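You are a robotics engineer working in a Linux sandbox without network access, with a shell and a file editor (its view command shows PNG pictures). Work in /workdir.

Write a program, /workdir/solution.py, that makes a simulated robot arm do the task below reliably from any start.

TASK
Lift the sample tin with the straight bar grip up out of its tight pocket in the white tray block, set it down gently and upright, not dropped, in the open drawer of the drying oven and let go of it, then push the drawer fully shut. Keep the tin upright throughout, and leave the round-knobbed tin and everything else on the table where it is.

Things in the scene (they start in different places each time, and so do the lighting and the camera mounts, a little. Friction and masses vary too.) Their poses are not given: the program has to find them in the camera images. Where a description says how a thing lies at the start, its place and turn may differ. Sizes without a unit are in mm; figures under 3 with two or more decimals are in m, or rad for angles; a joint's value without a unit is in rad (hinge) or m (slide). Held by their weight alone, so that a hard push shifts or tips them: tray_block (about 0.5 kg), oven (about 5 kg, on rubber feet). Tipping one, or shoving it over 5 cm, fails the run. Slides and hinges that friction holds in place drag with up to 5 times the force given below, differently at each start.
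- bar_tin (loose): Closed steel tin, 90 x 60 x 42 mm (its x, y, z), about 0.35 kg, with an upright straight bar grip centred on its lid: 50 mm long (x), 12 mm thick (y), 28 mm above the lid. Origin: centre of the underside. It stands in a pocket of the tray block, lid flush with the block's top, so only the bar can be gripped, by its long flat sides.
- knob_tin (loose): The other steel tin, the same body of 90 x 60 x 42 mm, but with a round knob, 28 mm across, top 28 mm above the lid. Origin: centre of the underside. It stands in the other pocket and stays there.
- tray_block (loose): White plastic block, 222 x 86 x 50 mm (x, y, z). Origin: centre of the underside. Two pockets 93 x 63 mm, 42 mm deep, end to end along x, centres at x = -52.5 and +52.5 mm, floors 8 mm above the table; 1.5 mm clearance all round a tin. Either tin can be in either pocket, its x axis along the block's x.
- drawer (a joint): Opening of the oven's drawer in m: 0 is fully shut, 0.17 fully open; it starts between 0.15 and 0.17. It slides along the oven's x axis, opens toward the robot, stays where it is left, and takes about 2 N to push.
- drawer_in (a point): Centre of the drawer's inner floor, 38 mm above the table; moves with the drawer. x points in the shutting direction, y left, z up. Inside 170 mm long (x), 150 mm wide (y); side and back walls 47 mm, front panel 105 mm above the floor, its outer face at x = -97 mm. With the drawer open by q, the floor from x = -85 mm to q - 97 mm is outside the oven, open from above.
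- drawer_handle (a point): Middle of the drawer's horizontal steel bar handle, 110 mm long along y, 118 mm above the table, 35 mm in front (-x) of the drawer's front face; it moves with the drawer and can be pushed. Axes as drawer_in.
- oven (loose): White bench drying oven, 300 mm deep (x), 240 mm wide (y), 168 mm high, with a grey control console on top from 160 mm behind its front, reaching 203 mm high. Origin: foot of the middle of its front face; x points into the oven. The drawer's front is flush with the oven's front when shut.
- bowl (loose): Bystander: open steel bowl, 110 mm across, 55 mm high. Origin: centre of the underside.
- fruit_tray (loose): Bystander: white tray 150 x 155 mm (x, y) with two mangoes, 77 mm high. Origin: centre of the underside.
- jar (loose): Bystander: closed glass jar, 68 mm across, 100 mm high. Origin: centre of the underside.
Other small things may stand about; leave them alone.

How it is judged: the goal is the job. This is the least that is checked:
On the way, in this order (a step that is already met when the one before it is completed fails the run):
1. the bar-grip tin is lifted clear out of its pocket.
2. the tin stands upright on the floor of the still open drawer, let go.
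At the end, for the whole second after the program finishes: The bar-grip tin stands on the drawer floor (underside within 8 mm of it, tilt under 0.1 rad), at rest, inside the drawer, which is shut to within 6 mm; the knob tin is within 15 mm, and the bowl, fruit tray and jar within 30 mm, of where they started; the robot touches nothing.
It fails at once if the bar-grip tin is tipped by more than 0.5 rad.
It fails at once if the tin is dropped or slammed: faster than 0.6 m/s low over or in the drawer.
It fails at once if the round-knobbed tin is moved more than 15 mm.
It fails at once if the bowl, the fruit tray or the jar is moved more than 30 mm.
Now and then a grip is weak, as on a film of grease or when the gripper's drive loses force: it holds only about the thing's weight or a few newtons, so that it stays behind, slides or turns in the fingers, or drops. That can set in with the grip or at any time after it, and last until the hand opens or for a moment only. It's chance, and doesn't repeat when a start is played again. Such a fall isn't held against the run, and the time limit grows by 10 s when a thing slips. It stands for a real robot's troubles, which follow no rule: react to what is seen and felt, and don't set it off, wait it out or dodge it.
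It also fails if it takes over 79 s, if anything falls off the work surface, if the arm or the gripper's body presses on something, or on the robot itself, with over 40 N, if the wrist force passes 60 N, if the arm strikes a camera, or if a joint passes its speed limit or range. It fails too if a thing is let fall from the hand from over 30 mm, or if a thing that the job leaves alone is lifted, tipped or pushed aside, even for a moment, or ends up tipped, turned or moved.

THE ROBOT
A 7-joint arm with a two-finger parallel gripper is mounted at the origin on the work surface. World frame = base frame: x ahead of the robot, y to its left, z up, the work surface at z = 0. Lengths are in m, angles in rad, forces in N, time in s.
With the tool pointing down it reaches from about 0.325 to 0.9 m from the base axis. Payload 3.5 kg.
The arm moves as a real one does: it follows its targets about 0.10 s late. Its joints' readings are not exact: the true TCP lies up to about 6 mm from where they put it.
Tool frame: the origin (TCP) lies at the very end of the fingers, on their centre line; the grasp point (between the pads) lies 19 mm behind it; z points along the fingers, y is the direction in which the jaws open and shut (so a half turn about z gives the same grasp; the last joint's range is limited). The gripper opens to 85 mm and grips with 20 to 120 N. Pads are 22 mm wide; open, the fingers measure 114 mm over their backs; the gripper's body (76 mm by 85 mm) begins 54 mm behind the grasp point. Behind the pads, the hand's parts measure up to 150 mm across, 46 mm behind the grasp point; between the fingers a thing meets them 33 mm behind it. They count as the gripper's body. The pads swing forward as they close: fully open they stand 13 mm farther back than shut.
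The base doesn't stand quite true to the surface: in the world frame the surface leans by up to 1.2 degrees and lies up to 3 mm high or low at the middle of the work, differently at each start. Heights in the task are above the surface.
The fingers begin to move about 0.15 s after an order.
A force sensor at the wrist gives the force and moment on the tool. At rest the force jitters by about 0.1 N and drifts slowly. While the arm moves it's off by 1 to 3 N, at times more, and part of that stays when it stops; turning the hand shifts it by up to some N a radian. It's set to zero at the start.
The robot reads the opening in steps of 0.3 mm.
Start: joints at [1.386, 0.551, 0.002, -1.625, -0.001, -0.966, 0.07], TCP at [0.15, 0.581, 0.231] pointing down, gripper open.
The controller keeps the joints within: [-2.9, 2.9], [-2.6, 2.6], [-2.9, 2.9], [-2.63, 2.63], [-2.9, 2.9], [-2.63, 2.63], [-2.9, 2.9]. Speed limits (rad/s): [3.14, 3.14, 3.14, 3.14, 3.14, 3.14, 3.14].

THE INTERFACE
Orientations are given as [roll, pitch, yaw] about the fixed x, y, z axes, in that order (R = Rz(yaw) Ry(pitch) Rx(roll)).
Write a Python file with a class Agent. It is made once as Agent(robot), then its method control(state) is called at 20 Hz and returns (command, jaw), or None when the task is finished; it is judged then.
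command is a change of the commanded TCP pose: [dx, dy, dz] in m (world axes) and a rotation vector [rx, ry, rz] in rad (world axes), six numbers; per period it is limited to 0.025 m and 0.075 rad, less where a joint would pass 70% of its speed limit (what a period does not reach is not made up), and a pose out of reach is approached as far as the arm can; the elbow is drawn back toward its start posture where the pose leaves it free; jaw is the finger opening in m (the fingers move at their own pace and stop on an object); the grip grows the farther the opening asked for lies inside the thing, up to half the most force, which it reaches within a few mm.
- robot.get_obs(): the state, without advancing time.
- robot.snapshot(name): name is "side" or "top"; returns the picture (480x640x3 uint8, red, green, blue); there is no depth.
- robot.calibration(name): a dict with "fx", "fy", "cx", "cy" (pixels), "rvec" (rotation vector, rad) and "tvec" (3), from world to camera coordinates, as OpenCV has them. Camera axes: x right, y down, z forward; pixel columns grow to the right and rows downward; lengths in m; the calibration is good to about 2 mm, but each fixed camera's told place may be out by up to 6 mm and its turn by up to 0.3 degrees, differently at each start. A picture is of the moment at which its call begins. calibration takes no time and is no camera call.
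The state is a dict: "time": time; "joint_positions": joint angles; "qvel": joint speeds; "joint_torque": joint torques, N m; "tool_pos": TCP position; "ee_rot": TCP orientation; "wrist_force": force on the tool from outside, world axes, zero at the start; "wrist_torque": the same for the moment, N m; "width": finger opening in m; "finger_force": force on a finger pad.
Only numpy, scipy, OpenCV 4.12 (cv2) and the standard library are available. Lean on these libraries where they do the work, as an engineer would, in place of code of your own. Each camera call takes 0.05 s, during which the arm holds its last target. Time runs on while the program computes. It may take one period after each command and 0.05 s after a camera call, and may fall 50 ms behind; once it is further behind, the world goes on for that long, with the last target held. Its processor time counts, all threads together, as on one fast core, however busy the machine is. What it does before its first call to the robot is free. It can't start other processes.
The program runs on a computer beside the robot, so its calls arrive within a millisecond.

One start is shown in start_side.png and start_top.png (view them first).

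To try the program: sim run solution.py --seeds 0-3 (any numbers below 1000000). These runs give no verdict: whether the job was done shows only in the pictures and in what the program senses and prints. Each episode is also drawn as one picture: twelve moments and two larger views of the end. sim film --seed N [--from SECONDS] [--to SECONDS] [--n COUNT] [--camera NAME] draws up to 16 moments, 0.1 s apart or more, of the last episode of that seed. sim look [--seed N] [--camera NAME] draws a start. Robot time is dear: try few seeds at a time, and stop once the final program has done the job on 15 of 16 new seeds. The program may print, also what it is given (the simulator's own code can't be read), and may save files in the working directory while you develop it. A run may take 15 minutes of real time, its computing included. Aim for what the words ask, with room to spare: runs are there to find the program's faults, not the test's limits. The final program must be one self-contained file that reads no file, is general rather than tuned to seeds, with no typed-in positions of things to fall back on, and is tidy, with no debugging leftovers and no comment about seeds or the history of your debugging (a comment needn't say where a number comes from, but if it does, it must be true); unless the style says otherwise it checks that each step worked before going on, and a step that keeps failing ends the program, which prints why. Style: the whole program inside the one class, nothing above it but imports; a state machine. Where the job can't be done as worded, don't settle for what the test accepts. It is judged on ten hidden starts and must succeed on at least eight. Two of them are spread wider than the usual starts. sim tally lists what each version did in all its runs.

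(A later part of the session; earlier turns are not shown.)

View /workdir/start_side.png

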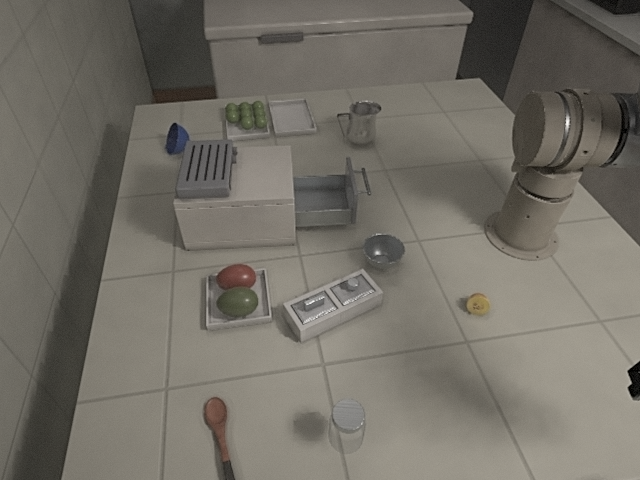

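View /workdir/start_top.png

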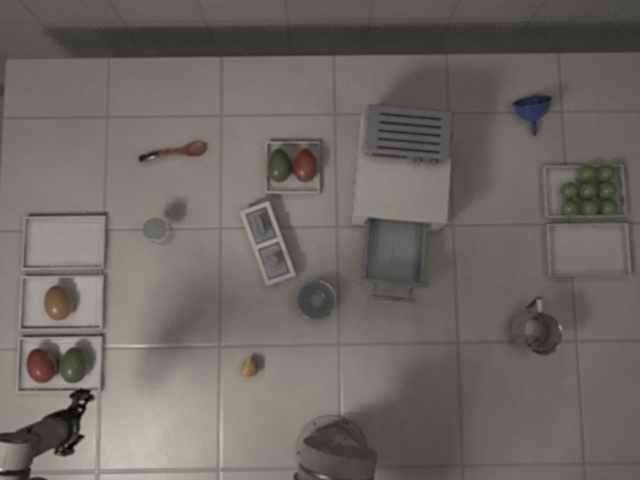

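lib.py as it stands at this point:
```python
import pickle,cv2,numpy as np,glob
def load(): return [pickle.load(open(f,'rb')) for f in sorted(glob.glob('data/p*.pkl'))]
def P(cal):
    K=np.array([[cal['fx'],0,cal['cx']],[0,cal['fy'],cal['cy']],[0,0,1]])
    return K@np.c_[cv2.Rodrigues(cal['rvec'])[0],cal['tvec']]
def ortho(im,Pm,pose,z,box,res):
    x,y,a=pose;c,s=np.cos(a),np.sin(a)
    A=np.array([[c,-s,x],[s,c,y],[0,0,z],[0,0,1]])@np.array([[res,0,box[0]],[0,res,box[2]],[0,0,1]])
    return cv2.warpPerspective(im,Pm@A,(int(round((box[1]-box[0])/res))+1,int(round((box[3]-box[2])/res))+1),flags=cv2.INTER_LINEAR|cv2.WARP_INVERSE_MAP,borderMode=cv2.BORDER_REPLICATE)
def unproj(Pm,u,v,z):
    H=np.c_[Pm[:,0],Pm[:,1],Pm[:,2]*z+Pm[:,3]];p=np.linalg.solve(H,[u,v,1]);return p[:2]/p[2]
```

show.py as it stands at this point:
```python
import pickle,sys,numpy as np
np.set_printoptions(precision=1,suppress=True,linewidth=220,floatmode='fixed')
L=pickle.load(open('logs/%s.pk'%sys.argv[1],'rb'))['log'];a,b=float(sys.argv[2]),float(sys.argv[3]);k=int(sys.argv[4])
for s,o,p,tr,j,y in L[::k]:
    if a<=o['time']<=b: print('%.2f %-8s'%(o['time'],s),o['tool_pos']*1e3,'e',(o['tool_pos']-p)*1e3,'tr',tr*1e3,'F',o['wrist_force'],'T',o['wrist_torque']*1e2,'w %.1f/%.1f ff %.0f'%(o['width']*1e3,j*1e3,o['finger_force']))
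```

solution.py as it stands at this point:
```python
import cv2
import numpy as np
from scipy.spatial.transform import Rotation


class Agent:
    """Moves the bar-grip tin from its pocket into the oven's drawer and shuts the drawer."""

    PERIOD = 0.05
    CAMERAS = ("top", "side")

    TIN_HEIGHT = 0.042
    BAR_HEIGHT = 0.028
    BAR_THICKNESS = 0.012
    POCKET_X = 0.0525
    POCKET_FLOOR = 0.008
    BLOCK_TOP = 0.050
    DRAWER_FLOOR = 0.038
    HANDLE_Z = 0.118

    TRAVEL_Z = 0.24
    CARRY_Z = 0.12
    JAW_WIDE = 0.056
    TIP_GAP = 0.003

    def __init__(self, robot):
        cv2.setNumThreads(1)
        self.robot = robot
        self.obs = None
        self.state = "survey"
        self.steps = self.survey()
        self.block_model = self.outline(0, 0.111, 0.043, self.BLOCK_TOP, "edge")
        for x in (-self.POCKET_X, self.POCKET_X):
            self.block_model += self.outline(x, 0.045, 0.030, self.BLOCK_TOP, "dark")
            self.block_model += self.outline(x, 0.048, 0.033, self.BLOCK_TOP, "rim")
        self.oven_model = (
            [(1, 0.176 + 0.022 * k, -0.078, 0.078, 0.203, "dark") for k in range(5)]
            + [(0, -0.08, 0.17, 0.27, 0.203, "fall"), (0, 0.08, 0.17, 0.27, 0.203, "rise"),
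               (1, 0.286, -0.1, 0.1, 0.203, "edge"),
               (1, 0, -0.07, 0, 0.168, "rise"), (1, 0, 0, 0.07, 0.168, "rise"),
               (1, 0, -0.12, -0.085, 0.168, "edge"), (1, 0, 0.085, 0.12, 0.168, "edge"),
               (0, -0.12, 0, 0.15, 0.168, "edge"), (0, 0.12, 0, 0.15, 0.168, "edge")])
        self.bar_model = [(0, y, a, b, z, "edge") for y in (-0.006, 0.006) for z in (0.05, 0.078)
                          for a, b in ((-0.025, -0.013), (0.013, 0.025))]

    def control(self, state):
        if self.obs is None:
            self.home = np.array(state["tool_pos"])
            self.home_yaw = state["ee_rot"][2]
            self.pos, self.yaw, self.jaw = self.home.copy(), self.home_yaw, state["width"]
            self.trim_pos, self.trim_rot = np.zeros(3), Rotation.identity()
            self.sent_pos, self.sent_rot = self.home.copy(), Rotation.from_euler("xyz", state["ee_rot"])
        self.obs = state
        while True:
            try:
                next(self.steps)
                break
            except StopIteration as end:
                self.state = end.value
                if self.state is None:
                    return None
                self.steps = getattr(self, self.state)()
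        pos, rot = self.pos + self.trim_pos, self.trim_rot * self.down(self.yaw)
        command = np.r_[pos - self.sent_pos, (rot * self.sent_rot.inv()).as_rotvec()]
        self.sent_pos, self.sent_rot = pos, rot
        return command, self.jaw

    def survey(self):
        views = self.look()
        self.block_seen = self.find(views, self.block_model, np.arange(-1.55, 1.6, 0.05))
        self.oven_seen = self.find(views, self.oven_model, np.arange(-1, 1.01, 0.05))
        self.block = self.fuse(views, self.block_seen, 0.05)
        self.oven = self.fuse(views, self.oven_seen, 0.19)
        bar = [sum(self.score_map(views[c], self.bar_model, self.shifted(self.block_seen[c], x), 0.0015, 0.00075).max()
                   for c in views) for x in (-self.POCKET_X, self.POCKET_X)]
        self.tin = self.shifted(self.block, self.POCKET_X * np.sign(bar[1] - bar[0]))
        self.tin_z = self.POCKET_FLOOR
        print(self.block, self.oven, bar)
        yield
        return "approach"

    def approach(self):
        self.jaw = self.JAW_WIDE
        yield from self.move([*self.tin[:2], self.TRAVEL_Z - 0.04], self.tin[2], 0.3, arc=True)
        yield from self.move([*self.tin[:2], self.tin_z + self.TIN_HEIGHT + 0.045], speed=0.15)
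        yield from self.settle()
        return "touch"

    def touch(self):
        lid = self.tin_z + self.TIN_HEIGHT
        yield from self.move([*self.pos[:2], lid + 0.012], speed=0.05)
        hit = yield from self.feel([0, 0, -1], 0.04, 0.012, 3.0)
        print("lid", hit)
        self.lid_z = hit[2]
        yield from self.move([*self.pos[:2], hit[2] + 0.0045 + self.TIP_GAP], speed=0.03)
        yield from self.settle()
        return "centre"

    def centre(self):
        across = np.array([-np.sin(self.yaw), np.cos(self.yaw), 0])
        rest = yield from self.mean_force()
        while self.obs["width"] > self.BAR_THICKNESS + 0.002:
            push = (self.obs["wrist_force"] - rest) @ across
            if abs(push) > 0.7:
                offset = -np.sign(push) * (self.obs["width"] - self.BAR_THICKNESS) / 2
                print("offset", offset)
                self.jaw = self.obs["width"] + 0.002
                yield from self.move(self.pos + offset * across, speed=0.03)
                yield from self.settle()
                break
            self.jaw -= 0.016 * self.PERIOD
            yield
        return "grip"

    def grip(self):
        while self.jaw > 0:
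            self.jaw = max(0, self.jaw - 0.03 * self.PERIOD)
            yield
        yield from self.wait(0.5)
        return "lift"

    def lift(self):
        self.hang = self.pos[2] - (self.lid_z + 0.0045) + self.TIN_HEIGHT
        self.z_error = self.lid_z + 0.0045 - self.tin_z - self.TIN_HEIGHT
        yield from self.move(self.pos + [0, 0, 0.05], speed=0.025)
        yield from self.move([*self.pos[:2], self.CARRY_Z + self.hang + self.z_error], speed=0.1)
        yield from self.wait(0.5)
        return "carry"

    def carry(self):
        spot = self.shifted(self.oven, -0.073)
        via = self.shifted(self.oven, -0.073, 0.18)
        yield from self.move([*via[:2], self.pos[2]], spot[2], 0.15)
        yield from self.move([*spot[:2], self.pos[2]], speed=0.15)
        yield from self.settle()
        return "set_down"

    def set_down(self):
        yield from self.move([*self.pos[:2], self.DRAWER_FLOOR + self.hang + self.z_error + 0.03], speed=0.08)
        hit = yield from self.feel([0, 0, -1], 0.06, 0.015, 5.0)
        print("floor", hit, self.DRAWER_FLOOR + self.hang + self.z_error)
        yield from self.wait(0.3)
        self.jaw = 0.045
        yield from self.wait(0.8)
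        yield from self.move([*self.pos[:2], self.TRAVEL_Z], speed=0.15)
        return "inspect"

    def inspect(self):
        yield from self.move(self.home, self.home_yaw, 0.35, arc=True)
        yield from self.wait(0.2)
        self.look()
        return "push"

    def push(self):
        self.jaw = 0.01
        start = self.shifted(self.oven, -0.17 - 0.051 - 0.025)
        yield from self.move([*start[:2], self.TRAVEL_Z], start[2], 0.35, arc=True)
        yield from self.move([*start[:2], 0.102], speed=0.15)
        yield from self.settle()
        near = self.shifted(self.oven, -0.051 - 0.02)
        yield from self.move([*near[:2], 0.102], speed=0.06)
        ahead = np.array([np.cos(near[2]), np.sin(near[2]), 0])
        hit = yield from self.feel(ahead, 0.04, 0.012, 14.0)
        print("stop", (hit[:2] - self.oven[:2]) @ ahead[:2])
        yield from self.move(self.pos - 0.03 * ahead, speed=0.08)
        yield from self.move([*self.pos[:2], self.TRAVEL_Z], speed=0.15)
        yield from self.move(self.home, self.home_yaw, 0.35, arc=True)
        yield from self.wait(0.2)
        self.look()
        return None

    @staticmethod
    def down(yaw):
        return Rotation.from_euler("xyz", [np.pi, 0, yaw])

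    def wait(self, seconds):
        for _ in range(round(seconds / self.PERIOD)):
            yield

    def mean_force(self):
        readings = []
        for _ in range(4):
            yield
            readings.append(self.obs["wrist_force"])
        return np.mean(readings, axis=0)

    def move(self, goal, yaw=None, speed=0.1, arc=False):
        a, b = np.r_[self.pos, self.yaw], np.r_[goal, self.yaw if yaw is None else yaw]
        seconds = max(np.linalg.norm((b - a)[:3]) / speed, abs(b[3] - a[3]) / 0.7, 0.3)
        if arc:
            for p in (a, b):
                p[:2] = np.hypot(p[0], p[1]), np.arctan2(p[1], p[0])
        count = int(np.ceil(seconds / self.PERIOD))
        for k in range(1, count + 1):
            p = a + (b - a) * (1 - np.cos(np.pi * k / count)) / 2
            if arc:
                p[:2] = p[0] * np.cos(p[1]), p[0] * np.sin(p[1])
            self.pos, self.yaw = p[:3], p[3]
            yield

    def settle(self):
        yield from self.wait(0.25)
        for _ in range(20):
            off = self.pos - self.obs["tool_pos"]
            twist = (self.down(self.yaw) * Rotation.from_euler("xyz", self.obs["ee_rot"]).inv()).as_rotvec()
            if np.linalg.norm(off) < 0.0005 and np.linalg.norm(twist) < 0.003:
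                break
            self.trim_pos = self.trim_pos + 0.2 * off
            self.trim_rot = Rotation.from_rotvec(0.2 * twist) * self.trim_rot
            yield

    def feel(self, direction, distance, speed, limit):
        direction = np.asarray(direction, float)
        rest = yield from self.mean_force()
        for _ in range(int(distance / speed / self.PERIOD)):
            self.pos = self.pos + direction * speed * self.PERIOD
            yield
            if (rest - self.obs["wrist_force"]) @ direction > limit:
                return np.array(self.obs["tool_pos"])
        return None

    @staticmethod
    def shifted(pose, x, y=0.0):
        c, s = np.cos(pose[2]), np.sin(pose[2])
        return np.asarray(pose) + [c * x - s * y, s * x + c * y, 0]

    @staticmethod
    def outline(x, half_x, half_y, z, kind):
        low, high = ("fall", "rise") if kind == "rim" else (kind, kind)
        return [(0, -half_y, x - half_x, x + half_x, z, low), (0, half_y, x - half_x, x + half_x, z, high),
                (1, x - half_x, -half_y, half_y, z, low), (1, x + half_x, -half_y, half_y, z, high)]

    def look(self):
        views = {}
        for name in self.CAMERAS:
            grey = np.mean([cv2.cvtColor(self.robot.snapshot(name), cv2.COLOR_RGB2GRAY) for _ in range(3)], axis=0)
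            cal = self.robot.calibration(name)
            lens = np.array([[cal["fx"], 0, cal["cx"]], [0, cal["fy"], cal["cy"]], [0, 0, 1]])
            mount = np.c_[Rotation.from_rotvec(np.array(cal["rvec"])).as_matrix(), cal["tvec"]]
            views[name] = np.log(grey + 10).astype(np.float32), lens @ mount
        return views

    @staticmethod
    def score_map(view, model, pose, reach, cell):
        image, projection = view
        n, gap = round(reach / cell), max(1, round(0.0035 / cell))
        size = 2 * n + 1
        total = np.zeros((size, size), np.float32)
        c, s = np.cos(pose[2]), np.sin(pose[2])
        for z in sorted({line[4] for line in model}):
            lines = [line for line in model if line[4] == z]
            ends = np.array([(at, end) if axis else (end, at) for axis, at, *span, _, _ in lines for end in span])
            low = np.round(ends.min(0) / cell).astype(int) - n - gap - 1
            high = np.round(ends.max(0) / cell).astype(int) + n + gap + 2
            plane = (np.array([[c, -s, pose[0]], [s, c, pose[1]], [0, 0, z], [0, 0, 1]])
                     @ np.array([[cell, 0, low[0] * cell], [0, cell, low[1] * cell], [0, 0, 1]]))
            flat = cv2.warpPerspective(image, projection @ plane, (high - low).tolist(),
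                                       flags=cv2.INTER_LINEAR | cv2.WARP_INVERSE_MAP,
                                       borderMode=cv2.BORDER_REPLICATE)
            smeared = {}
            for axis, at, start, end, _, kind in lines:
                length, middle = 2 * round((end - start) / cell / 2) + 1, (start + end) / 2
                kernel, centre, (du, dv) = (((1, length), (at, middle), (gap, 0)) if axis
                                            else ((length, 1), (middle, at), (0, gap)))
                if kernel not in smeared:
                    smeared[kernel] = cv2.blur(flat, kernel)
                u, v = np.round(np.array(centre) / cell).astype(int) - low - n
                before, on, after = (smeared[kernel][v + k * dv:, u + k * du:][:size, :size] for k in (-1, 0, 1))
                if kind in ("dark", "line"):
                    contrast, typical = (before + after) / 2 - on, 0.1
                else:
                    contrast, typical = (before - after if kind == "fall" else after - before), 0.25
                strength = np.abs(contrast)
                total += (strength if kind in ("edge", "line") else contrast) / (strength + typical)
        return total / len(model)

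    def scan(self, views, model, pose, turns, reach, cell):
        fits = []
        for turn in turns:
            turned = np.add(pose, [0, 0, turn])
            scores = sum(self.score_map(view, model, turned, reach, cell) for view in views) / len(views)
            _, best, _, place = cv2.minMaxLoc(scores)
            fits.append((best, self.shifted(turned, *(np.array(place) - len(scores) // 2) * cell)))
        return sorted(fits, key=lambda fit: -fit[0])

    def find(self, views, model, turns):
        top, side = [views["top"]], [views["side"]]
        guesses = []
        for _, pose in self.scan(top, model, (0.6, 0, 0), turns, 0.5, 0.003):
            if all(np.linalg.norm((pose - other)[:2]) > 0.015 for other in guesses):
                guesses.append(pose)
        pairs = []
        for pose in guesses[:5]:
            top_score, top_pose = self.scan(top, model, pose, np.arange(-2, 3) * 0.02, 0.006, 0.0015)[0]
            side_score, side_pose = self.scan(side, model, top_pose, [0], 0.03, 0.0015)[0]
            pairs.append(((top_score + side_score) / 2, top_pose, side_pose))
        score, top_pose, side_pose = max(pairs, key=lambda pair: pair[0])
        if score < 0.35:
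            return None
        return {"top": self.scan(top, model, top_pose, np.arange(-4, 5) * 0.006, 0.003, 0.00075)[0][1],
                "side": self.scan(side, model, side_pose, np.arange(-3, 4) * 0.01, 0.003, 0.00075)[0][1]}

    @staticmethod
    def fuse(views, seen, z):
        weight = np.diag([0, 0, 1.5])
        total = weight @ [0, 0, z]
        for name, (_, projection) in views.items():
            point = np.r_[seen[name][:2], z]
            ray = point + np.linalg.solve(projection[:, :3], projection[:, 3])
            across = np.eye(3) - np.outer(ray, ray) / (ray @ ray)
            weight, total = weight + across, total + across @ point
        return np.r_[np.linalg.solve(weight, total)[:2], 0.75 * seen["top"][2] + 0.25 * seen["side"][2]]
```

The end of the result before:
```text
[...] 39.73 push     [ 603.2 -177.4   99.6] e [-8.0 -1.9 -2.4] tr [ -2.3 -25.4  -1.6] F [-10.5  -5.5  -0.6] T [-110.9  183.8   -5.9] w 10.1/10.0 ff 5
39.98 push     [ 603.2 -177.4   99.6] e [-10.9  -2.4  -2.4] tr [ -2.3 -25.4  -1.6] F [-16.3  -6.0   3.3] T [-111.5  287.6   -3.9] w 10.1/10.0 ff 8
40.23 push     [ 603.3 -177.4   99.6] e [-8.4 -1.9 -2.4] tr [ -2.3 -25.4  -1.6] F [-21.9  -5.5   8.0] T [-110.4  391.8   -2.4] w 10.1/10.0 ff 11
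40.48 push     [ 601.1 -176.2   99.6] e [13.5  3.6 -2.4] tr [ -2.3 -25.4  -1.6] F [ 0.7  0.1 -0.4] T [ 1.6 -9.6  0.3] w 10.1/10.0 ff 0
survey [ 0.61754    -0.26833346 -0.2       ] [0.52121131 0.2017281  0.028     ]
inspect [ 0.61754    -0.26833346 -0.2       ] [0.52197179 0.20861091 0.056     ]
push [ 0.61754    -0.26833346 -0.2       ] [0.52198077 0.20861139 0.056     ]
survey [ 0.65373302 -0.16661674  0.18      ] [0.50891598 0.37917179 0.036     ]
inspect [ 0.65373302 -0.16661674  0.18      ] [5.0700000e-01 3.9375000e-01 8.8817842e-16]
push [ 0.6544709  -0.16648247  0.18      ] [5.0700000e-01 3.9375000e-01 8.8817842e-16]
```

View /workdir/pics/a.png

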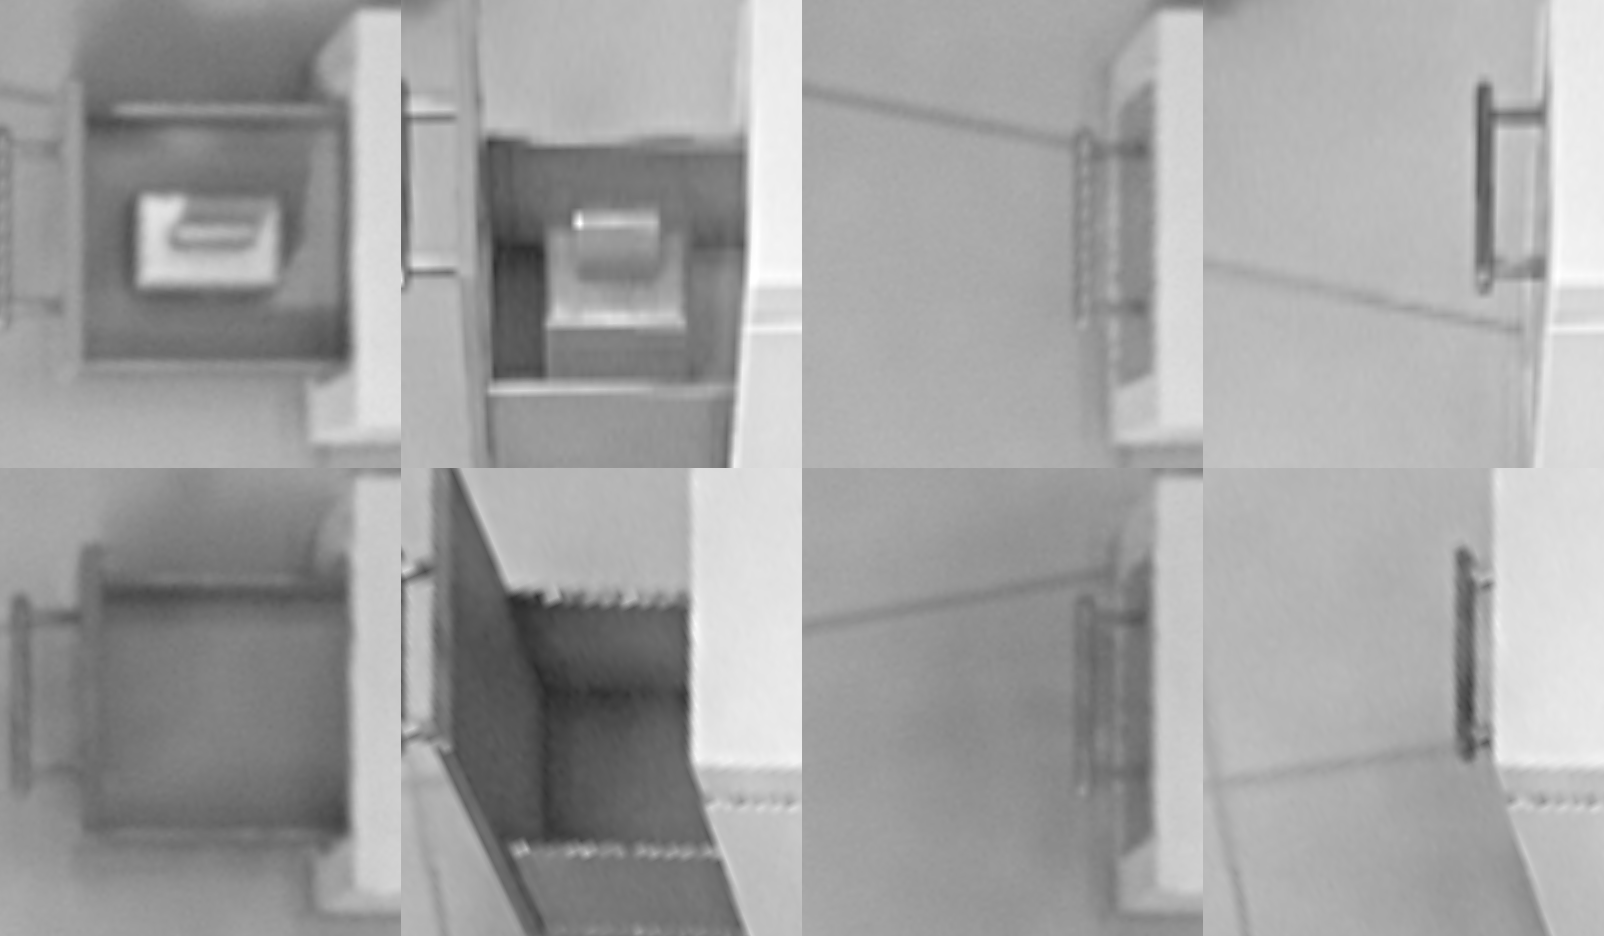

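```bash
cd /workdir; python3 - <<'E'
s=open('solution.py').read()
a=s.index('    def control(');b=s.index('    @staticmethod\n    def shifted')
new='''    def control(self, state):
        """Advances the current state by one period and turns its target into a command."""
        if self.obs is None:
            self.home, self.home_yaw = np.array(state["tool_pos"]), state["ee_rot"][2]
            self.pos, self.yaw, self.jaw = self.home.copy(), self.home_yaw, state["width"]
            self.sent_pos, self.sent_rot = self.home.copy(), Rotation.from_euler("xyz", state["ee_rot"])
        self.obs = state
        if self.holding and state["width"] < self.BAR_THICKNESS / 2:
            self.enter("slipped")
        while self.state is not None:
            try:
                next(self.steps)
                return self.command(), self.jaw
            except StopIteration as end:
                self.enter(end.value)
        return None

    def enter(self, state):
        self.state = state
        self.steps = getattr(self, state)() if state else None

    def command(self):
        shift = self.pos + self.trim_pos - self.sent_pos
        turn = (self.trim_rot * self.down(self.yaw) * self.sent_rot.inv()).as_rotvec()
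        shift *= self.MAX_SHIFT / max(self.MAX_SHIFT, np.linalg.norm(shift))
        turn *= self.MAX_TURN / max(self.MAX_TURN, np.linalg.norm(turn))
        self.sent_pos, self.sent_rot = self.sent_pos + shift, Rotation.from_rotvec(turn) * self.sent_rot
        return np.r_[shift, turn]

    def retry(self, why, state, tries=3):
        """The state to go to after a failed step, or None once that failure has come too often."""
        self.failures[why] += 1
        if self.failures[why] >= tries:
            print(f"Giving up: {why} ({tries} times).")
            return None
        print(f"Trying again: {why}.")
        return state

    # States

    def survey(self):
        """Finds the block and the oven, and tells the bar from the knob."""
        yield
        views = self.first_views = self.look()
        self.block_seen = self.find(views, self.block_model, np.arange(-1.55, 1.6, 0.05))
        if self.block_seen is None:
            return self.retry("the tray block is not to be seen", "survey")
        self.oven_seen = self.find(views, self.oven_model, np.arange(-1, 1.01, 0.05))
        if self.oven_seen is None:
            return self.retry("the oven is not to be seen", "survey")
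        self.block = self.fuse(views, self.block_seen, self.BLOCK_TOP)
        self.oven = self.fuse(views, self.oven_seen, self.CONSOLE_TOP)
        self.pocket = max((-self.POCKET_X, self.POCKET_X), key=lambda x: sum(
            self.score_map(view, self.bar_model, self.shifted(self.block_seen[name], x), 0.0015, 0.00075).max()
            for name, view in views.items()))
        self.tin, self.tin_z = self.shifted(self.block, self.pocket), self.POCKET_FLOOR
        return "approach"

    def approach(self):
        """Brings the open fingers over the bar."""
        self.jaw = self.JAW_WIDE
        above = self.tin[:2] + self.hand_error[:2]
        yield from self.travel(above, self.tin[2])
        yield from self.move([*above, self.lid_height() + self.BAR_HEIGHT + 0.017], speed=0.15)
        yield from self.settle()
        return "touch"

    def touch(self):
        """Lowers the fingers on either side of the bar until they feel the lid."""
        lid = self.lid_height()
        hit = yield from self.feel(-self.UP, self.pos[2] - lid - 0.008, 0.03, 4.0)
        if hit is None:
            hit = yield from self.feel(-self.UP, 0.028, 0.01, 2.5)
        if hit is None or hit[2] > lid + 0.016:
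            yield from self.move(self.pos + 0.02 * self.UP)
            return self.retry("the lid is not where it was seen", "locate")
        self.hand_error[2] = hit[2] + self.PAD_SWING - self.tin_z - self.TIN_HEIGHT
        yield from self.move([*self.pos[:2], hit[2] + self.PAD_SWING + self.TIP_GAP], speed=0.03)
        yield from self.settle()
        return "centre"

    def centre(self):
        """Closes slowly until one finger meets the bar, then centres the hand so as not to drag the tin."""
        along, across = self.axes(self.yaw)
        rest = yield from self.mean_reading("wrist_torque")
        while self.jaw > 0.004:
            moment = (self.obs["wrist_torque"] - rest) @ along
            width = self.obs["width"]
            if abs(moment) > self.TOUCH_MOMENT or self.obs["finger_force"] > 3:
                self.jaw = width + 0.003
                offset = np.sign(moment) * max(0, width - self.BAR_THICKNESS + 0.001) / 2 * across
                yield from self.move(self.pos + offset, speed=0.03)
                yield from self.wait(0.2)
                break
            self.jaw -= 0.016 * self.PERIOD
            yield
        return "grip"

    def grip(self):
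        """Closes on the bar and checks the thickness of what is held."""
        while self.jaw > 0:
            self.jaw = max(0, self.jaw - 0.03 * self.PERIOD)
            yield
        yield from self.wait(0.4)
        if abs(self.obs["width"] - self.BAR_THICKNESS) > 0.004:
            yield from self.open_jaw(self.JAW_WIDE)
            return self.retry("the fingers did not close on the bar", "locate")
        across = self.axes(self.yaw)[1]
        self.hand_error += ((self.pos[:2] - self.tin[:2] - self.hand_error[:2]) @ across[:2]) * across
        self.grip_pos, self.grip_yaw = self.pos.copy(), self.yaw
        self.holding = True
        return "lift"

    def lift(self):
        """Draws the tin straight up, slowly while it is in the pocket."""
        clear = self.hand_height(self.BLOCK_TOP)
        if self.tin_z == self.POCKET_FLOOR:
            yield from self.move([*self.pos[:2], clear + 0.005], speed=0.03)
        yield from self.move([*self.pos[:2], self.hand_height(self.CARRY_Z)], speed=0.12)
        return "carry"

    def carry(self):
        """Takes the tin round the drawer's tall front and in over its side wall."""
        x, y = self.relative(self.oven, self.pos[:2] - self.hand_error[:2])
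        beside = np.copysign(self.LANE_Y, y)
        route = [(self.SPOT_X, 0)]
        if abs(x - self.SPOT_X) > 0.015 or abs(self.yaw - self.oven[2]) > 0.15 or abs(y) > self.LANE_Y:
            route.insert(0, (self.SPOT_X, beside))
            if abs(y) < self.LANE_Y and x < self.SPOT_X:
                route.insert(0, (x, beside))
        for point in route:
            goal = self.shifted(self.oven, *point)[:2] + self.hand_error[:2]
            yield from self.move([*goal, self.pos[2]], self.oven[2] if point[0] == self.SPOT_X else None, 0.17)
        yield from self.settle()
        return "set_down"

    def set_down(self):
        """Lowers the tin until the drawer's floor takes its weight."""
        floor = self.hand_height(self.DRAWER_FLOOR)
        hit = yield from self.feel(-self.UP, self.pos[2] - floor - 0.018, 0.04, 5.0)
        if hit is None:
            hit = yield from self.feel(-self.UP, 0.04, 0.012, 5.0)
        if hit is None or hit[2] > floor + 0.035:
            yield from self.move([*self.pos[:2], self.hand_height(self.CARRY_Z)])
            return self.retry("the tin did not meet the drawer's floor", "carry")
        print("floor", hit[2] - floor)
        yield from self.wait(0.2)
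        return "release"

    def release(self):
        self.holding = False
        yield from self.open_jaw(0.045)
        if self.obs["width"] < 0.035:
            return self.retry("the fingers did not open", "release")
        return "push"

    def slipped(self):
        """The bar has left the fingers: opens the hand and works out where the tin went."""
        self.holding = False
        self.pos = np.array(self.obs["tool_pos"])
        self.lost_at = np.r_[self.pos[:2] - self.hand_error[:2], self.yaw]
        yield from self.open_jaw(self.JAW_WIDE)
        return self.retry("the tin slipped from the fingers", "locate", tries=5)

    def locate(self):
        yield from self.travel(self.home[:2], self.home_yaw)
        yield from self.wait(0.3)
        self.look()
        return None

    def push(self):
        """Pushes the handle with the side of the shut fingers until the drawer meets its stop."""
        ahead = self.axes(self.oven[2])[0]
        shut = np.r_[self.shifted(self.oven, -self.PUSH_STANDOFF)[:2], self.HANDLE_Z - 0.016 + self.hand_error[2]]
        start = shut - (self.DRAWER_TRAVEL + 0.022) * ahead
        start[:2] *= max(1, self.MIN_REACH / np.linalg.norm(start[:2]))
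        yield from self.travel(start[:2], self.oven[2])
        self.jaw = 0.01
        yield from self.move(start + 0.04 * self.UP, speed=0.15)
        yield from self.settle()
        if (yield from self.feel(-self.UP, 0.04, 0.04, 5.0)) is not None:
            return self.retry("something is in the way in front of the handle", "push")
        free = yield from self.mean_reading("wrist_force")
        way = shut - 0.02 * ahead - self.pos
        length = np.linalg.norm(way)
        hit = yield from self.feel(way / length, length, 0.055, 20.0, free)
        if hit is None:
            drag = (free - (yield from self.mean_reading("wrist_force"))) @ ahead
            hit = yield from self.feel(ahead, 0.05, 0.014, np.clip(drag + 8, 12, 20), free)
        print("stop", (hit - shut) @ ahead, drag)
        yield from self.move(self.pos - 0.035 * ahead, speed=0.08)
        return "check"

    def check(self):
        yield from self.travel(self.home[:2], self.home_yaw)
        yield from self.wait(0.3)
        self.look()
        return None

    # Motion

    def lid_height(self):
        """The hand's height reading at which the open fingers meet the lid."""
        return self.tin_z + self.TIN_HEIGHT + self.hand_error[2] - self.PAD_SWING

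    def hand_height(self, underside):
        """The hand's height reading that puts the held tin's underside at the given height."""
        return self.grip_pos[2] + underside - self.tin_z

    @staticmethod
    def down(yaw):
        return Rotation.from_euler("xyz", [np.pi, 0, yaw])

    @staticmethod
    def axes(yaw):
        return np.array([np.cos(yaw), np.sin(yaw), 0]), np.array([-np.sin(yaw), np.cos(yaw), 0])

    def wait(self, seconds):
        for _ in range(round(seconds / self.PERIOD)):
            yield

    def mean_reading(self, name):
        readings = []
        for _ in range(4):
            yield
            readings.append(self.obs[name])
        return np.mean(readings, axis=0)

    def open_jaw(self, width):
        self.jaw = width
        for _ in range(20):
            yield
            if self.obs["width"] > width - 0.002:
                break

    def move(self, goal, yaw=None, speed=0.1, arc=False):
        """Moves the target smoothly at the given mean speed, straight or in an arc about the base."""
        a, b = np.r_[self.pos, self.yaw], np.r_[goal, self.yaw if yaw is None else yaw]
        seconds = max(np.linalg.norm((b - a)[:3]) / speed, abs(b[3] - a[3]) / 0.7, 0.3)
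        if arc:
            for p in (a, b):
                p[:2] = np.hypot(p[0], p[1]), np.arctan2(p[1], p[0])
        count = int(np.ceil(seconds / self.PERIOD))
        for k in range(1, count + 1):
            p = a + (b - a) * (1 - np.cos(np.pi * k / count)) / 2
            if arc:
                p[:2] = p[0] * np.cos(p[1]), p[0] * np.sin(p[1])
            self.pos, self.yaw = p[:3], p[3]
            yield

    def travel(self, place, yaw):
        """Rises above everything on the table and swings to the given place."""
        yield from self.move([*self.pos[:2], self.TRAVEL_Z], speed=0.18)
        yield from self.move([*place, self.TRAVEL_Z], yaw, 0.27, arc=True)

    def settle(self):
        """Trims away the difference between the target and the pose that the arm reports."""
        yield from self.wait(0.25)
        for _ in range(20):
            off = self.pos - self.obs["tool_pos"]
            twist = (self.down(self.yaw) * Rotation.from_euler("xyz", self.obs["ee_rot"]).inv()).as_rotvec()
            if np.linalg.norm(off) < 0.0005 and np.linalg.norm(twist) < 0.003:
                break
            self.trim_pos = self.trim_pos + 0.2 * off
            self.trim_rot = Rotation.from_rotvec(0.2 * twist) * self.trim_rot
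            yield

    def feel(self, direction, distance, speed, limit, free=None):
        """Moves until the force against the motion passes the limit; returns where, or None if it never does."""
        if free is None:
            free = yield from self.mean_reading("wrist_force")
        start, count = self.pos, max(1, round(distance / speed / self.PERIOD))
        for k in range(1, count + 1):
            self.pos = start + direction * distance * k / count
            yield
            if (free - self.obs["wrist_force"]) @ direction > limit:
                hit = np.array(self.obs["tool_pos"])
                self.pos = self.pos - direction * ((self.pos - hit) @ direction)
                return hit
        return None

    # Vision

    @staticmethod
    def relative(pose, point):
        c, s = np.cos(pose[2]), np.sin(pose[2])
        return np.array([[c, s], [-s, c]]) @ (point[:2] - pose[:2])

'''
s=s[:a]+new+s[b:]
s=s.replace('''    TRAVEL_Z = 0.24
''','''    CONSOLE_TOP = 0.203
    DRAWER_TRAVEL = 0.17
    UP = np.array([0.0, 0.0, 1.0])
    MAX_SHIFT = 0.024
    MAX_TURN = 0.07
    MIN_REACH = 0.33
    PAD_SWING = 0.0045
    TOUCH_MOMENT = 0.06
    SPOT_X = -0.073
    LANE_Y = 0.19
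    PUSH_STANDOFF = 0.053
    TRAVEL_Z = 0.23
''')
s=s.replace('''        self.state = "survey"
        self.steps = self.survey()
''','''        self.enter("survey")
        self.failures = Counter()
        self.holding = False
        self.hand_error = np.zeros(3)
        self.trim_pos, self.trim_rot = np.zeros(3), Rotation.identity()
''').replace('import cv2\n','from collections import Counter\n\nimport cv2\n')
open('solution.py','w').write(s)
E
cat > drop.py <<'E'

_B2=Agent
class Agent(_B2):
    "test rig: lets go of the tin once, when WHEN holds"
    _t0=None
    def control(s,st):
        o=super().control(st)
        if o is None: return o
        if s._t0 is None and s.holding:
            p=st['tool_pos']; h=p[2]-s.grip_pos[2]; d=np.linalg.norm(p[:2]-s.grip_pos[:2]); x,y=s.relative(s.oven,p[:2]-s.hand_error[:2])
            if WHEN: s._t0=st['time']; print('DROP',h,d,x,y)
        if s._t0 is not None and st['time']-s._t0<0.3: return o[0],0.0135
        return o
E
cat > mk.sh <<'E'
# mk.sh name cond
cat solution.py wrap.py > $1.py; sed "s/if WHEN:/if $2:/" drop.py >> $1.py
E
cat solution.py wrap.py > dev.py
sh mk.sh d1 'h>0.07'; sh mk.sh d2 'd>0.005'; sh mk.sh d3 'y<0.13'
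(sim run d1.py --seeds 2 > o1 & sim run d2.py --seeds 3 > o2 & sim run d3.py --seeds 4 > o3 & sim run dev.py --seeds 1 > o4; wait); cat o1 o2 o3 o4
```

```text
seed 2: ran (20.52 s, 0.62 s of it while the program computed)
  peaks (forces smoothed over 0.04 s; joint_speed as a share of its limit): {'wrist_N': 8.73, 'joint_speed': 0.2}
  printed:
    ID 4700103133
    0.0 survey; 0.1 approach; 5.5 touch; 8.7 centre; 11.2 grip; 12.8 lift; DROP 0.07623074114502065 0.0003002644250152745 -0.11992561994180422 0.3061371327671372
    14.9 carry; 15.3 slipped; Trying again: the tin slipped from the fingers.
    15.8 locate; 18.9 None; 
seed 2 drawn, picture: /workdir/pics/film_22_2.png
1 run
seed 3: ran (20.47 s, 0.67 s of it while the program computed)
  peaks (forces smoothed over 0.04 s; joint_speed as a share of its limit): {'wrist_N': 12.51, 'joint_speed': 0.18}
  printed:
    ID 4699409105
    0.0 survey; 0.1 approach; 4.5 touch; 8.2 centre; 11.7 grip; 12.6 lift; 14.8 carry; DROP 0.11218446727940577 0.005065786785106173 -0.19939243107543866 0.46802083985889137
    15.6 slipped; Trying again: the tin slipped from the fingers.
    16.1 locate; 18.8 None; 
seed 3 drawn, picture: /workdir/pics/film_19_3.png
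1 run
seed 4: ran (23.9 s, 0.7 s of it while the program computed)
  peaks (forces smoothed over 0.04 s; joint_speed as a share of its limit): {'wrist_N': 11.41, 'joint_speed': 0.22}
  printed:
    ID 4700066331
    0.0 survey; 0.1 approach; 4.2 touch; 7.2 centre; 10.3 grip; 11.5 lift; 13.6 carry; DROP 0.11216390645846616 0.5230478161510717 -0.07312657201264998 0.12458256467093812
    17.6 slipped; Trying again: the tin slipped from the fingers.
    18.1 locate; 22.2 None; 
seed 4 drawn, picture: /workdir/pics/film_20_4.png
1 run
seed 1: ran (38.63 s, 1.12 s of it while the program computed)
  peaks (forces smoothed over 0.04 s; joint_speed as a share of its limit): {'wrist_N': 15.09, 'joint_speed': 0.28}
  printed:
    ID 4699540774
    0.0 survey; 0.1 approach; 5.1 touch; 8.1 centre; 10.7 grip; 12.2 lift; 14.3 carry; 18.3 set_down; floor -0.0015791109122266916
    22.3 release; 22.7 push; stop -0.0010541897002983589 4.992158299754625
    32.7 check; 37.0 None; 
seed 1 drawn, picture: /workdir/pics/film_21_1.png
1 run
```

```bash
cd /workdir; cat > crop.py <<'E'
from lib import *
import sys
t=[]
for i in sys.argv[1:]:
    d=pickle.load(open('logs/%s.pk'%i,'rb'));a=d['attr'];V=d['views'][1][2];r=[]
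    for c in V:
        p=V[c][1]@np.r_[a['lost_at'][:2],.05,1];u,v=p[:2]/p[2]
        r.append(cv2.resize(cv2.getRectSubPix(np.exp(V[c][0])*1.4,(110,90),(u,v)),None,fx=4,fy=4,interpolation=cv2.INTER_CUBIC).clip(0,255).astype('u1'))
    t.append(np.vstack(r))
cv2.imwrite('pics/a.png',np.hstack(t))
E
python3 crop.py 4700103133 4699409105 4700066331; python3 show.py 4699540774 9.9 13.4 2 | cut -c1-150; python3 show.py 4700066331 9.4 12.4 2 | cut -c1-150
```

View /workdir/pics/a.png

```text
9.96 centre   [458.8 372.9  53.1] e [-0.0 -0.2 -0.3] tr [-2.0 -2.8 -2.3] F [-0.8  0.1  0.2] T [ 0.2  1.2 -0.8] w 32.0/28.8 ff 0
10.06 centre   [458.8 372.9  53.1] e [-0.0 -0.2 -0.3] tr [-2.0 -2.8 -2.3] F [-0.9  0.1  0.1] T [-0.3  2.3 -0.4] w 30.3/27.2 ff 0
10.16 centre   [458.8 372.9  53.1] e [-0.0 -0.2 -0.3] tr [-2.0 -2.8 -2.3] F [-0.8  0.0  0.1] T [-0.3  1.4 -0.4] w 29.0/25.6 ff 0
10.26 centre   [458.8 372.6  53.1] e [-0.1  1.6 -0.3] tr [-2.0 -2.8 -2.3] F [-0.7 -0.5  0.7] T [-13.5   1.3  -0.7] w 27.3/31.0 ff 0
10.36 centre   [458.8 372.2  53.0] e [-0.3  5.4 -0.4] tr [-2.0 -2.8 -2.3] F [-0.7  0.4  0.2] T [ 2.9  2.6 -0.2] w 25.6/31.0 ff 0
10.46 centre   [458.7 368.8  53.0] e [-0.4  4.2 -0.4] tr [-2.0 -2.8 -2.3] F [-0.5  0.3  0.5] T [0.1 1.2 0.9] w 31.0/31.0 ff 0
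10.56 centre   [459.0 364.8  53.2] e [-0.1  0.2 -0.3] tr [-2.0 -2.8 -2.3] F [-0.8 -0.5 -0.5] T [-3.6  0.6  0.7] w 31.0/31.0 ff 0
10.66 centre   [459.3 364.3  53.3] e [ 0.2 -0.4 -0.1] tr [-2.0 -2.8 -2.3] F [-0.8  0.3  0.0] T [0.1 0.5 0.9] w 31.0/31.0 ff 0
10.76 grip     [459.2 364.5  53.2] e [ 0.1 -0.1 -0.2] tr [-2.0 -2.8 -2.3] F [-0.8  0.3 -0.3] T [0.2 2.4 0.6] w 31.0/28.0 ff 0
10.86 grip     [459.2 364.6  53.2] e [ 0.1 -0.0 -0.2] tr [-2.0 -2.8 -2.3] F [-0.6  0.4  0.1] T [ 0.0  1.3 -0.2] w 31.0/25.0 ff 0
10.96 grip     [459.0 364.6  53.1] e [-0.1 -0.0 -0.3] tr [-2.0 -2.8 -2.3] F [-0.6  0.4 -0.0] T [-0.6  2.4  0.2] w 28.0/22.0 ff 0
11.06 grip     [459.1 364.5  53.1] e [-0.1 -0.1 -0.4] tr [-2.0 -2.8 -2.3] F [-0.7  0.3 -0.0] T [0.7 1.7 0.8] w 24.9/19.0 ff 0
11.16 grip     [459.0 364.5  53.0] e [-0.1 -0.1 -0.4] tr [-2.0 -2.8 -2.3] F [-0.5  0.3 -0.3] T [0.2 1.5 0.1] w 21.9/16.0 ff 0
11.26 grip     [459.0 364.5  53.0] e [-0.1 -0.2 -0.4] tr [-2.0 -2.8 -2.3] F [-0.5  0.3 -0.0] T [ 0.3  1.2 -0.3] w 18.9/13.0 ff 0
11.36 grip     [459.1 364.5  53.1] e [-0.0 -0.2 -0.4] tr [-2.0 -2.8 -2.3] F [-0.5  0.2 -0.1] T [-0.5  1.3 -0.8] w 16.2/10.0 ff 0
11.46 grip     [459.1 364.7  53.1] e [-0.0  0.0 -0.3] tr [-2.0 -2.8 -2.3] F [-0.5  0.6 -0.1] T [ 8.6  0.4 -0.6] w 13.1/7.0 ff 0
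11.56 grip     [459.2 364.7  53.3] e [ 0.1  0.0 -0.1] tr [-2.0 -2.8 -2.3] F [-0.9  0.7  1.6] T [ 3.0  7.9 -1.3] w 11.1/4.0 ff 51
11.66 grip     [459.2 364.7  53.3] e [ 0.1  0.1 -0.1] tr [-2.0 -2.8 -2.3] F [-1.0  0.6  2.3] T [-2.4 10.9 -0.7] w 10.8/1.0 ff 60
11.76 grip     [459.2 364.7  53.3] e [ 0.1  0.1 -0.1] tr [-2.0 -2.8 -2.3] F [-1.0  0.8  3.0] T [-0.0 11.2 -0.6] w 10.8/0.0 ff 60
11.86 grip     [459.2 364.7  53.3] e [ 0.1  0.1 -0.1] tr [-2.0 -2.8 -2.3] F [-1.1  1.0  3.6] T [ 1.5 13.0 -0.4] w 10.8/0.0 ff 61
11.96 grip     [459.2 364.7  53.3] e [ 0.1  0.0 -0.1] tr [-2.0 -2.8 -2.3] F [-1.2  1.1  4.2] T [ 3.6 14.5 -0.2] w 10.8/0.0 ff 61
12.06 grip     [459.2 364.7  53.3] e [ 0.1  0.1 -0.1] tr [-2.0 -2.8 -2.3] F [-1.3  1.3  4.9] T [ 6.7 14.6 -0.8] w 10.8/0.0 ff 61
12.16 lift     [459.2 364.7  53.3] e [ 0.1  0.1 -0.2] tr [-2.0 -2.8 -2.3] F [-1.2  1.4  5.2] T [ 7.7 14.0 -0.7] w 10.8/0.0 ff 61
12.26 lift     [459.2 364.7  53.3] e [ 0.1  0.0 -1.1] tr [-2.0 -2.8 -2.3] F [-1.1  1.4  4.2] T [ 9.1 11.2 -0.8] w 10.8/0.0 ff 61
12.36 lift     [459.2 364.6  53.3] e [ 0.0 -0.1 -2.8] tr [-2.0 -2.8 -2.3] F [-0.0  0.7 -1.3] T [ 6.0 -5.5  0.5] w 10.8/0.0 ff 60
12.46 lift     [458.2 363.7  53.9] e [-0.9 -1.0 -4.9] tr [-2.0 -2.8 -2.3] F [-1.1 -0.1 -3.8] T [-3.9  6.4  0.3] w 10.8/0.0 ff 60
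12.56 lift     [458.3 363.7  56.3] e [-0.9 -1.0 -5.7] tr [-2.0 -2.8 -2.3] F [-0.4  0.3 -3.4] T [ 1.1  0.2 -0.5] w 10.8/0.0 ff 60
12.66 lift     [458.3 363.6  59.6] e [-0.9 -1.0 -6.2] tr [-2.0 -2.8 -2.3] F [-0.9  0.0 -3.2] T [-0.8  3.5  0.1] w 10.8/0.0 ff 60
12.76 lift     [458.8 364.1  63.6] e [-0.4 -0.5 -6.5] tr [-2.0 -2.8 -2.3] F [-1.4 -0.0 -2.9] T [ 0.7  2.5 -0.7] w 10.8/0.0 ff 60
12.86 lift     [458.9 364.3  67.9] e [-0.2 -0.4 -6.8] tr [-2.0 -2.8 -2.3] F [-0.7  0.1 -4.0] T [ 0.3  2.6 -0.3] w 10.8/0.0 ff 60
12.96 lift     [459.0 364.4  72.3] e [-0.1 -0.3 -6.9] tr [-2.0 -2.8 -2.3] F [-0.5  0.6 -3.2] T [-0.7  3.2 -0.2] w 10.8/0.0 ff 60
13.06 lift     [459.1 364.4  76.9] e [-0.1 -0.2 -6.8] tr [-2.0 -2.8 -2.3] F [-1.0  0.3 -3.7] T [-0.1  2.5  0.0] w 10.8/0.0 ff 60
13.16 lift     [459.1 364.5  81.5] e [-0.0 -0.1 -6.5] tr [-2.0 -2.8 -2.3] F [-1.2  0.3 -3.5] T [-1.0  3.0 -0.1] w 10.8/0.0 ff 60
13.26 lift     [459.1 364.6  85.9] e [-0.1 -0.1 -5.9] tr [-2.0 -2.8 -2.3] F [-0.3  0.7 -3.9] T [-1.4  2.5 -0.0] w 10.8/0.0 ff 60
13.36 lift     [459.0 364.7  89.9] e [-0.2  0.1 -5.2] tr [-2.0 -2.8 -2.3] F [-0.6  0.3 -3.6] T [0.6 3.3 0.0] w 10.8/0.0 ff 60
9.43 centre   [375.4 356.2  56.3] e [-0.0 -0.1 -0.0] tr [-1.3  0.3 -0.3] F [ 0.4  0.7 -0.1] T [ 2.2 -0.8 -1.0] w 25.6/22.4 ff 0
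9.53 centre   [375.4 356.2  56.3] e [-0.0 -0.1 -0.0] tr [-1.3  0.3 -0.3] F [ 0.4  0.5 -0.1] T [ 2.7 -0.5  0.3] w 23.9/20.8 ff 0
9.62 centre   [375.4 356.2  56.3] e [-0.0 -0.1 -0.0] tr [-1.3  0.3 -0.3] F [0.3 0.6 0.0] T [ 2.8 -0.1  0.1] w 22.6/19.2 ff 0
9.72 centre   [375.4 356.2  56.3] e [-0.0 -0.1 -0.0] tr [-1.3  0.3 -0.3] F [ 0.4  0.5 -0.1] T [-0.6 -2.7  0.3] w 20.9/17.6 ff 0
9.82 centre   [375.5 355.8  56.4] e [-0.2  0.6  0.0] tr [-1.3  0.3 -0.3] F [ 0.7 -0.6  0.5] T [-16.5  -4.7   0.1] w 19.2/22.9 ff 0
9.93 centre   [375.6 355.6  56.4] e [-0.8  2.5  0.0] tr [-1.3  0.3 -0.3] F [0.2 0.2 0.3] T [-3.0  1.6 -0.4] w 17.5/22.9 ff 0
10.03 centre   [375.9 354.3  56.3] e [-0.8  2.3 -0.1] tr [-1.3  0.3 -0.3] F [-0.3  0.4  0.0] T [ 2.4  1.5 -0.2] w 22.9/22.9 ff 0
10.12 centre   [376.6 352.1  56.3] e [-0.1  0.1 -0.0] tr [-1.3  0.3 -0.3] F [0.1 0.6 0.1] T [-0.0  1.1 -0.1] w 22.9/22.9 ff 0
10.22 centre   [376.8 351.8  56.4] e [ 0.1 -0.2  0.0] tr [-1.3  0.3 -0.3] F [0.1 0.9 0.2] T [ 2.5  0.8 -0.0] w 22.9/22.9 ff 0
10.32 grip     [376.7 352.0  56.3] e [-0.0  0.0 -0.0] tr [-1.3  0.3 -0.3] F [-0.1  0.6 -0.0] T [ 1.9  1.4 -0.6] w 22.9/19.9 ff 0
10.43 grip     [376.7 352.0  56.3] e [-0.0 -0.0 -0.0] tr [-1.3  0.3 -0.3] F [-0.1  0.6 -0.1] T [ 1.2  0.5 -0.6] w 22.9/16.9 ff 0
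10.53 grip     [376.6 352.0  56.3] e [-0.1 -0.0 -0.1] tr [-1.3  0.3 -0.3] F [-0.2  0.6  0.1] T [ 2.8  2.0 -1.3] w 19.9/13.9 ff 0
10.62 grip     [376.7 352.0  56.3] e [-0.0 -0.1 -0.0] tr [-1.3  0.3 -0.3] F [-0.1  0.5  0.1] T [ 1.7  1.4 -0.8] w 16.9/10.9 ff 0
10.72 grip     [376.7 352.0  56.3] e [-0.0  0.0 -0.0] tr [-1.3  0.3 -0.3] F [-0.6  0.9  0.1] T [ 8.7  4.8 -1.3] w 13.8/7.9 ff 0
10.82 grip     [376.7 352.2  56.4] e [0.0 0.2 0.1] tr [-1.3  0.3 -0.3] F [-0.7  1.6  2.4] T [17.8  7.2 -0.5] w 11.5/4.9 ff 28
10.93 grip     [376.8 352.2  56.5] e [0.1 0.2 0.2] tr [-1.3  0.3 -0.3] F [-1.0  1.8  3.2] T [13.5 15.3 -0.9] w 10.8/1.9 ff 59
11.03 grip     [376.8 352.2  56.5] e [0.1 0.2 0.2] tr [-1.3  0.3 -0.3] F [-0.9  1.8  3.3] T [12.9 14.4 -1.9] w 10.8/0.0 ff 59
11.12 grip     [376.8 352.2  56.5] e [0.1 0.2 0.2] tr [-1.3  0.3 -0.3] F [-1.0  1.9  4.0] T [16.1 15.9 -2.2] w 10.8/0.0 ff 59
11.22 grip     [376.8 352.2  56.5] e [0.1 0.2 0.2] tr [-1.3  0.3 -0.3] F [-1.2  2.2  4.6] T [20.6 18.2 -1.1] w 10.8/0.0 ff 59
11.32 grip     [376.8 352.2  56.5] e [0.1 0.2 0.2] tr [-1.3  0.3 -0.3] F [-1.3  2.3  5.1] T [24.3 19.6 -2.0] w 10.8/0.0 ff 60
11.43 grip     [376.8 352.2  56.5] e [0.1 0.2 0.2] tr [-1.3  0.3 -0.3] F [-1.3  2.5  5.6] T [25.8 21.2 -0.8] w 10.8/0.0 ff 60
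11.53 lift     [376.8 352.2  56.5] e [ 0.1  0.2 -0.3] tr [-1.3  0.3 -0.3] F [-1.4  2.6  5.9] T [25.7 22.2 -1.6] w 10.8/0.0 ff 60
11.62 lift     [376.8 352.2  56.5] e [ 0.1  0.2 -1.6] tr [-1.3  0.3 -0.3] F [-0.8  2.2  2.3] T [22.8 10.2  0.2] w 10.8/0.0 ff 59
11.72 lift     [376.3 351.3  56.7] e [-0.4 -0.7 -3.6] tr [-1.3  0.3 -0.3] F [ 0.1  0.8 -3.9] T [-0.7  1.4 -0.9] w 10.8/0.0 ff 58
11.82 lift     [375.9 351.2  58.4] e [-0.8 -0.8 -4.9] tr [-1.3  0.3 -0.3] F [ 0.1  0.9 -3.6] T [ 4.6 -0.6  0.4] w 10.8/0.0 ff 58
11.93 lift     [375.7 351.0  61.1] e [-1.0 -1.0 -5.7] tr [-1.3  0.3 -0.3] F [-0.3  0.1 -3.1] T [-1.4  0.5  0.1] w 10.8/0.0 ff 58
12.03 lift     [376.2 351.5  64.8] e [-0.5 -0.5 -6.0] tr [-1.3  0.3 -0.3] F [ 0.0  0.2 -3.6] T [ 2.8  0.3 -0.5] w 10.8/0.0 ff 58
12.12 lift     [376.6 351.6  69.0] e [-0.1 -0.4 -6.3] tr [-1.3  0.3 -0.3] F [ 0.1  0.7 -4.1] T [ 1.8 -0.3 -0.7] w 10.8/0.0 ff 58
12.22 lift     [376.6 351.7  73.3] e [-0.1 -0.3 -6.5] tr [-1.3  0.3 -0.3] F [-0.1  0.5 -4.3] T [ 2.0  0.5 -1.2] w 10.8/0.0 ff 58
12.32 lift     [376.6 351.8  77.9] e [-0.1 -0.2 -6.5] tr [-1.3  0.3 -0.3] F [ 0.0  1.1 -3.0] T [ 1.5  1.3 -0.0] w 10.8/0.0 ff 58
```

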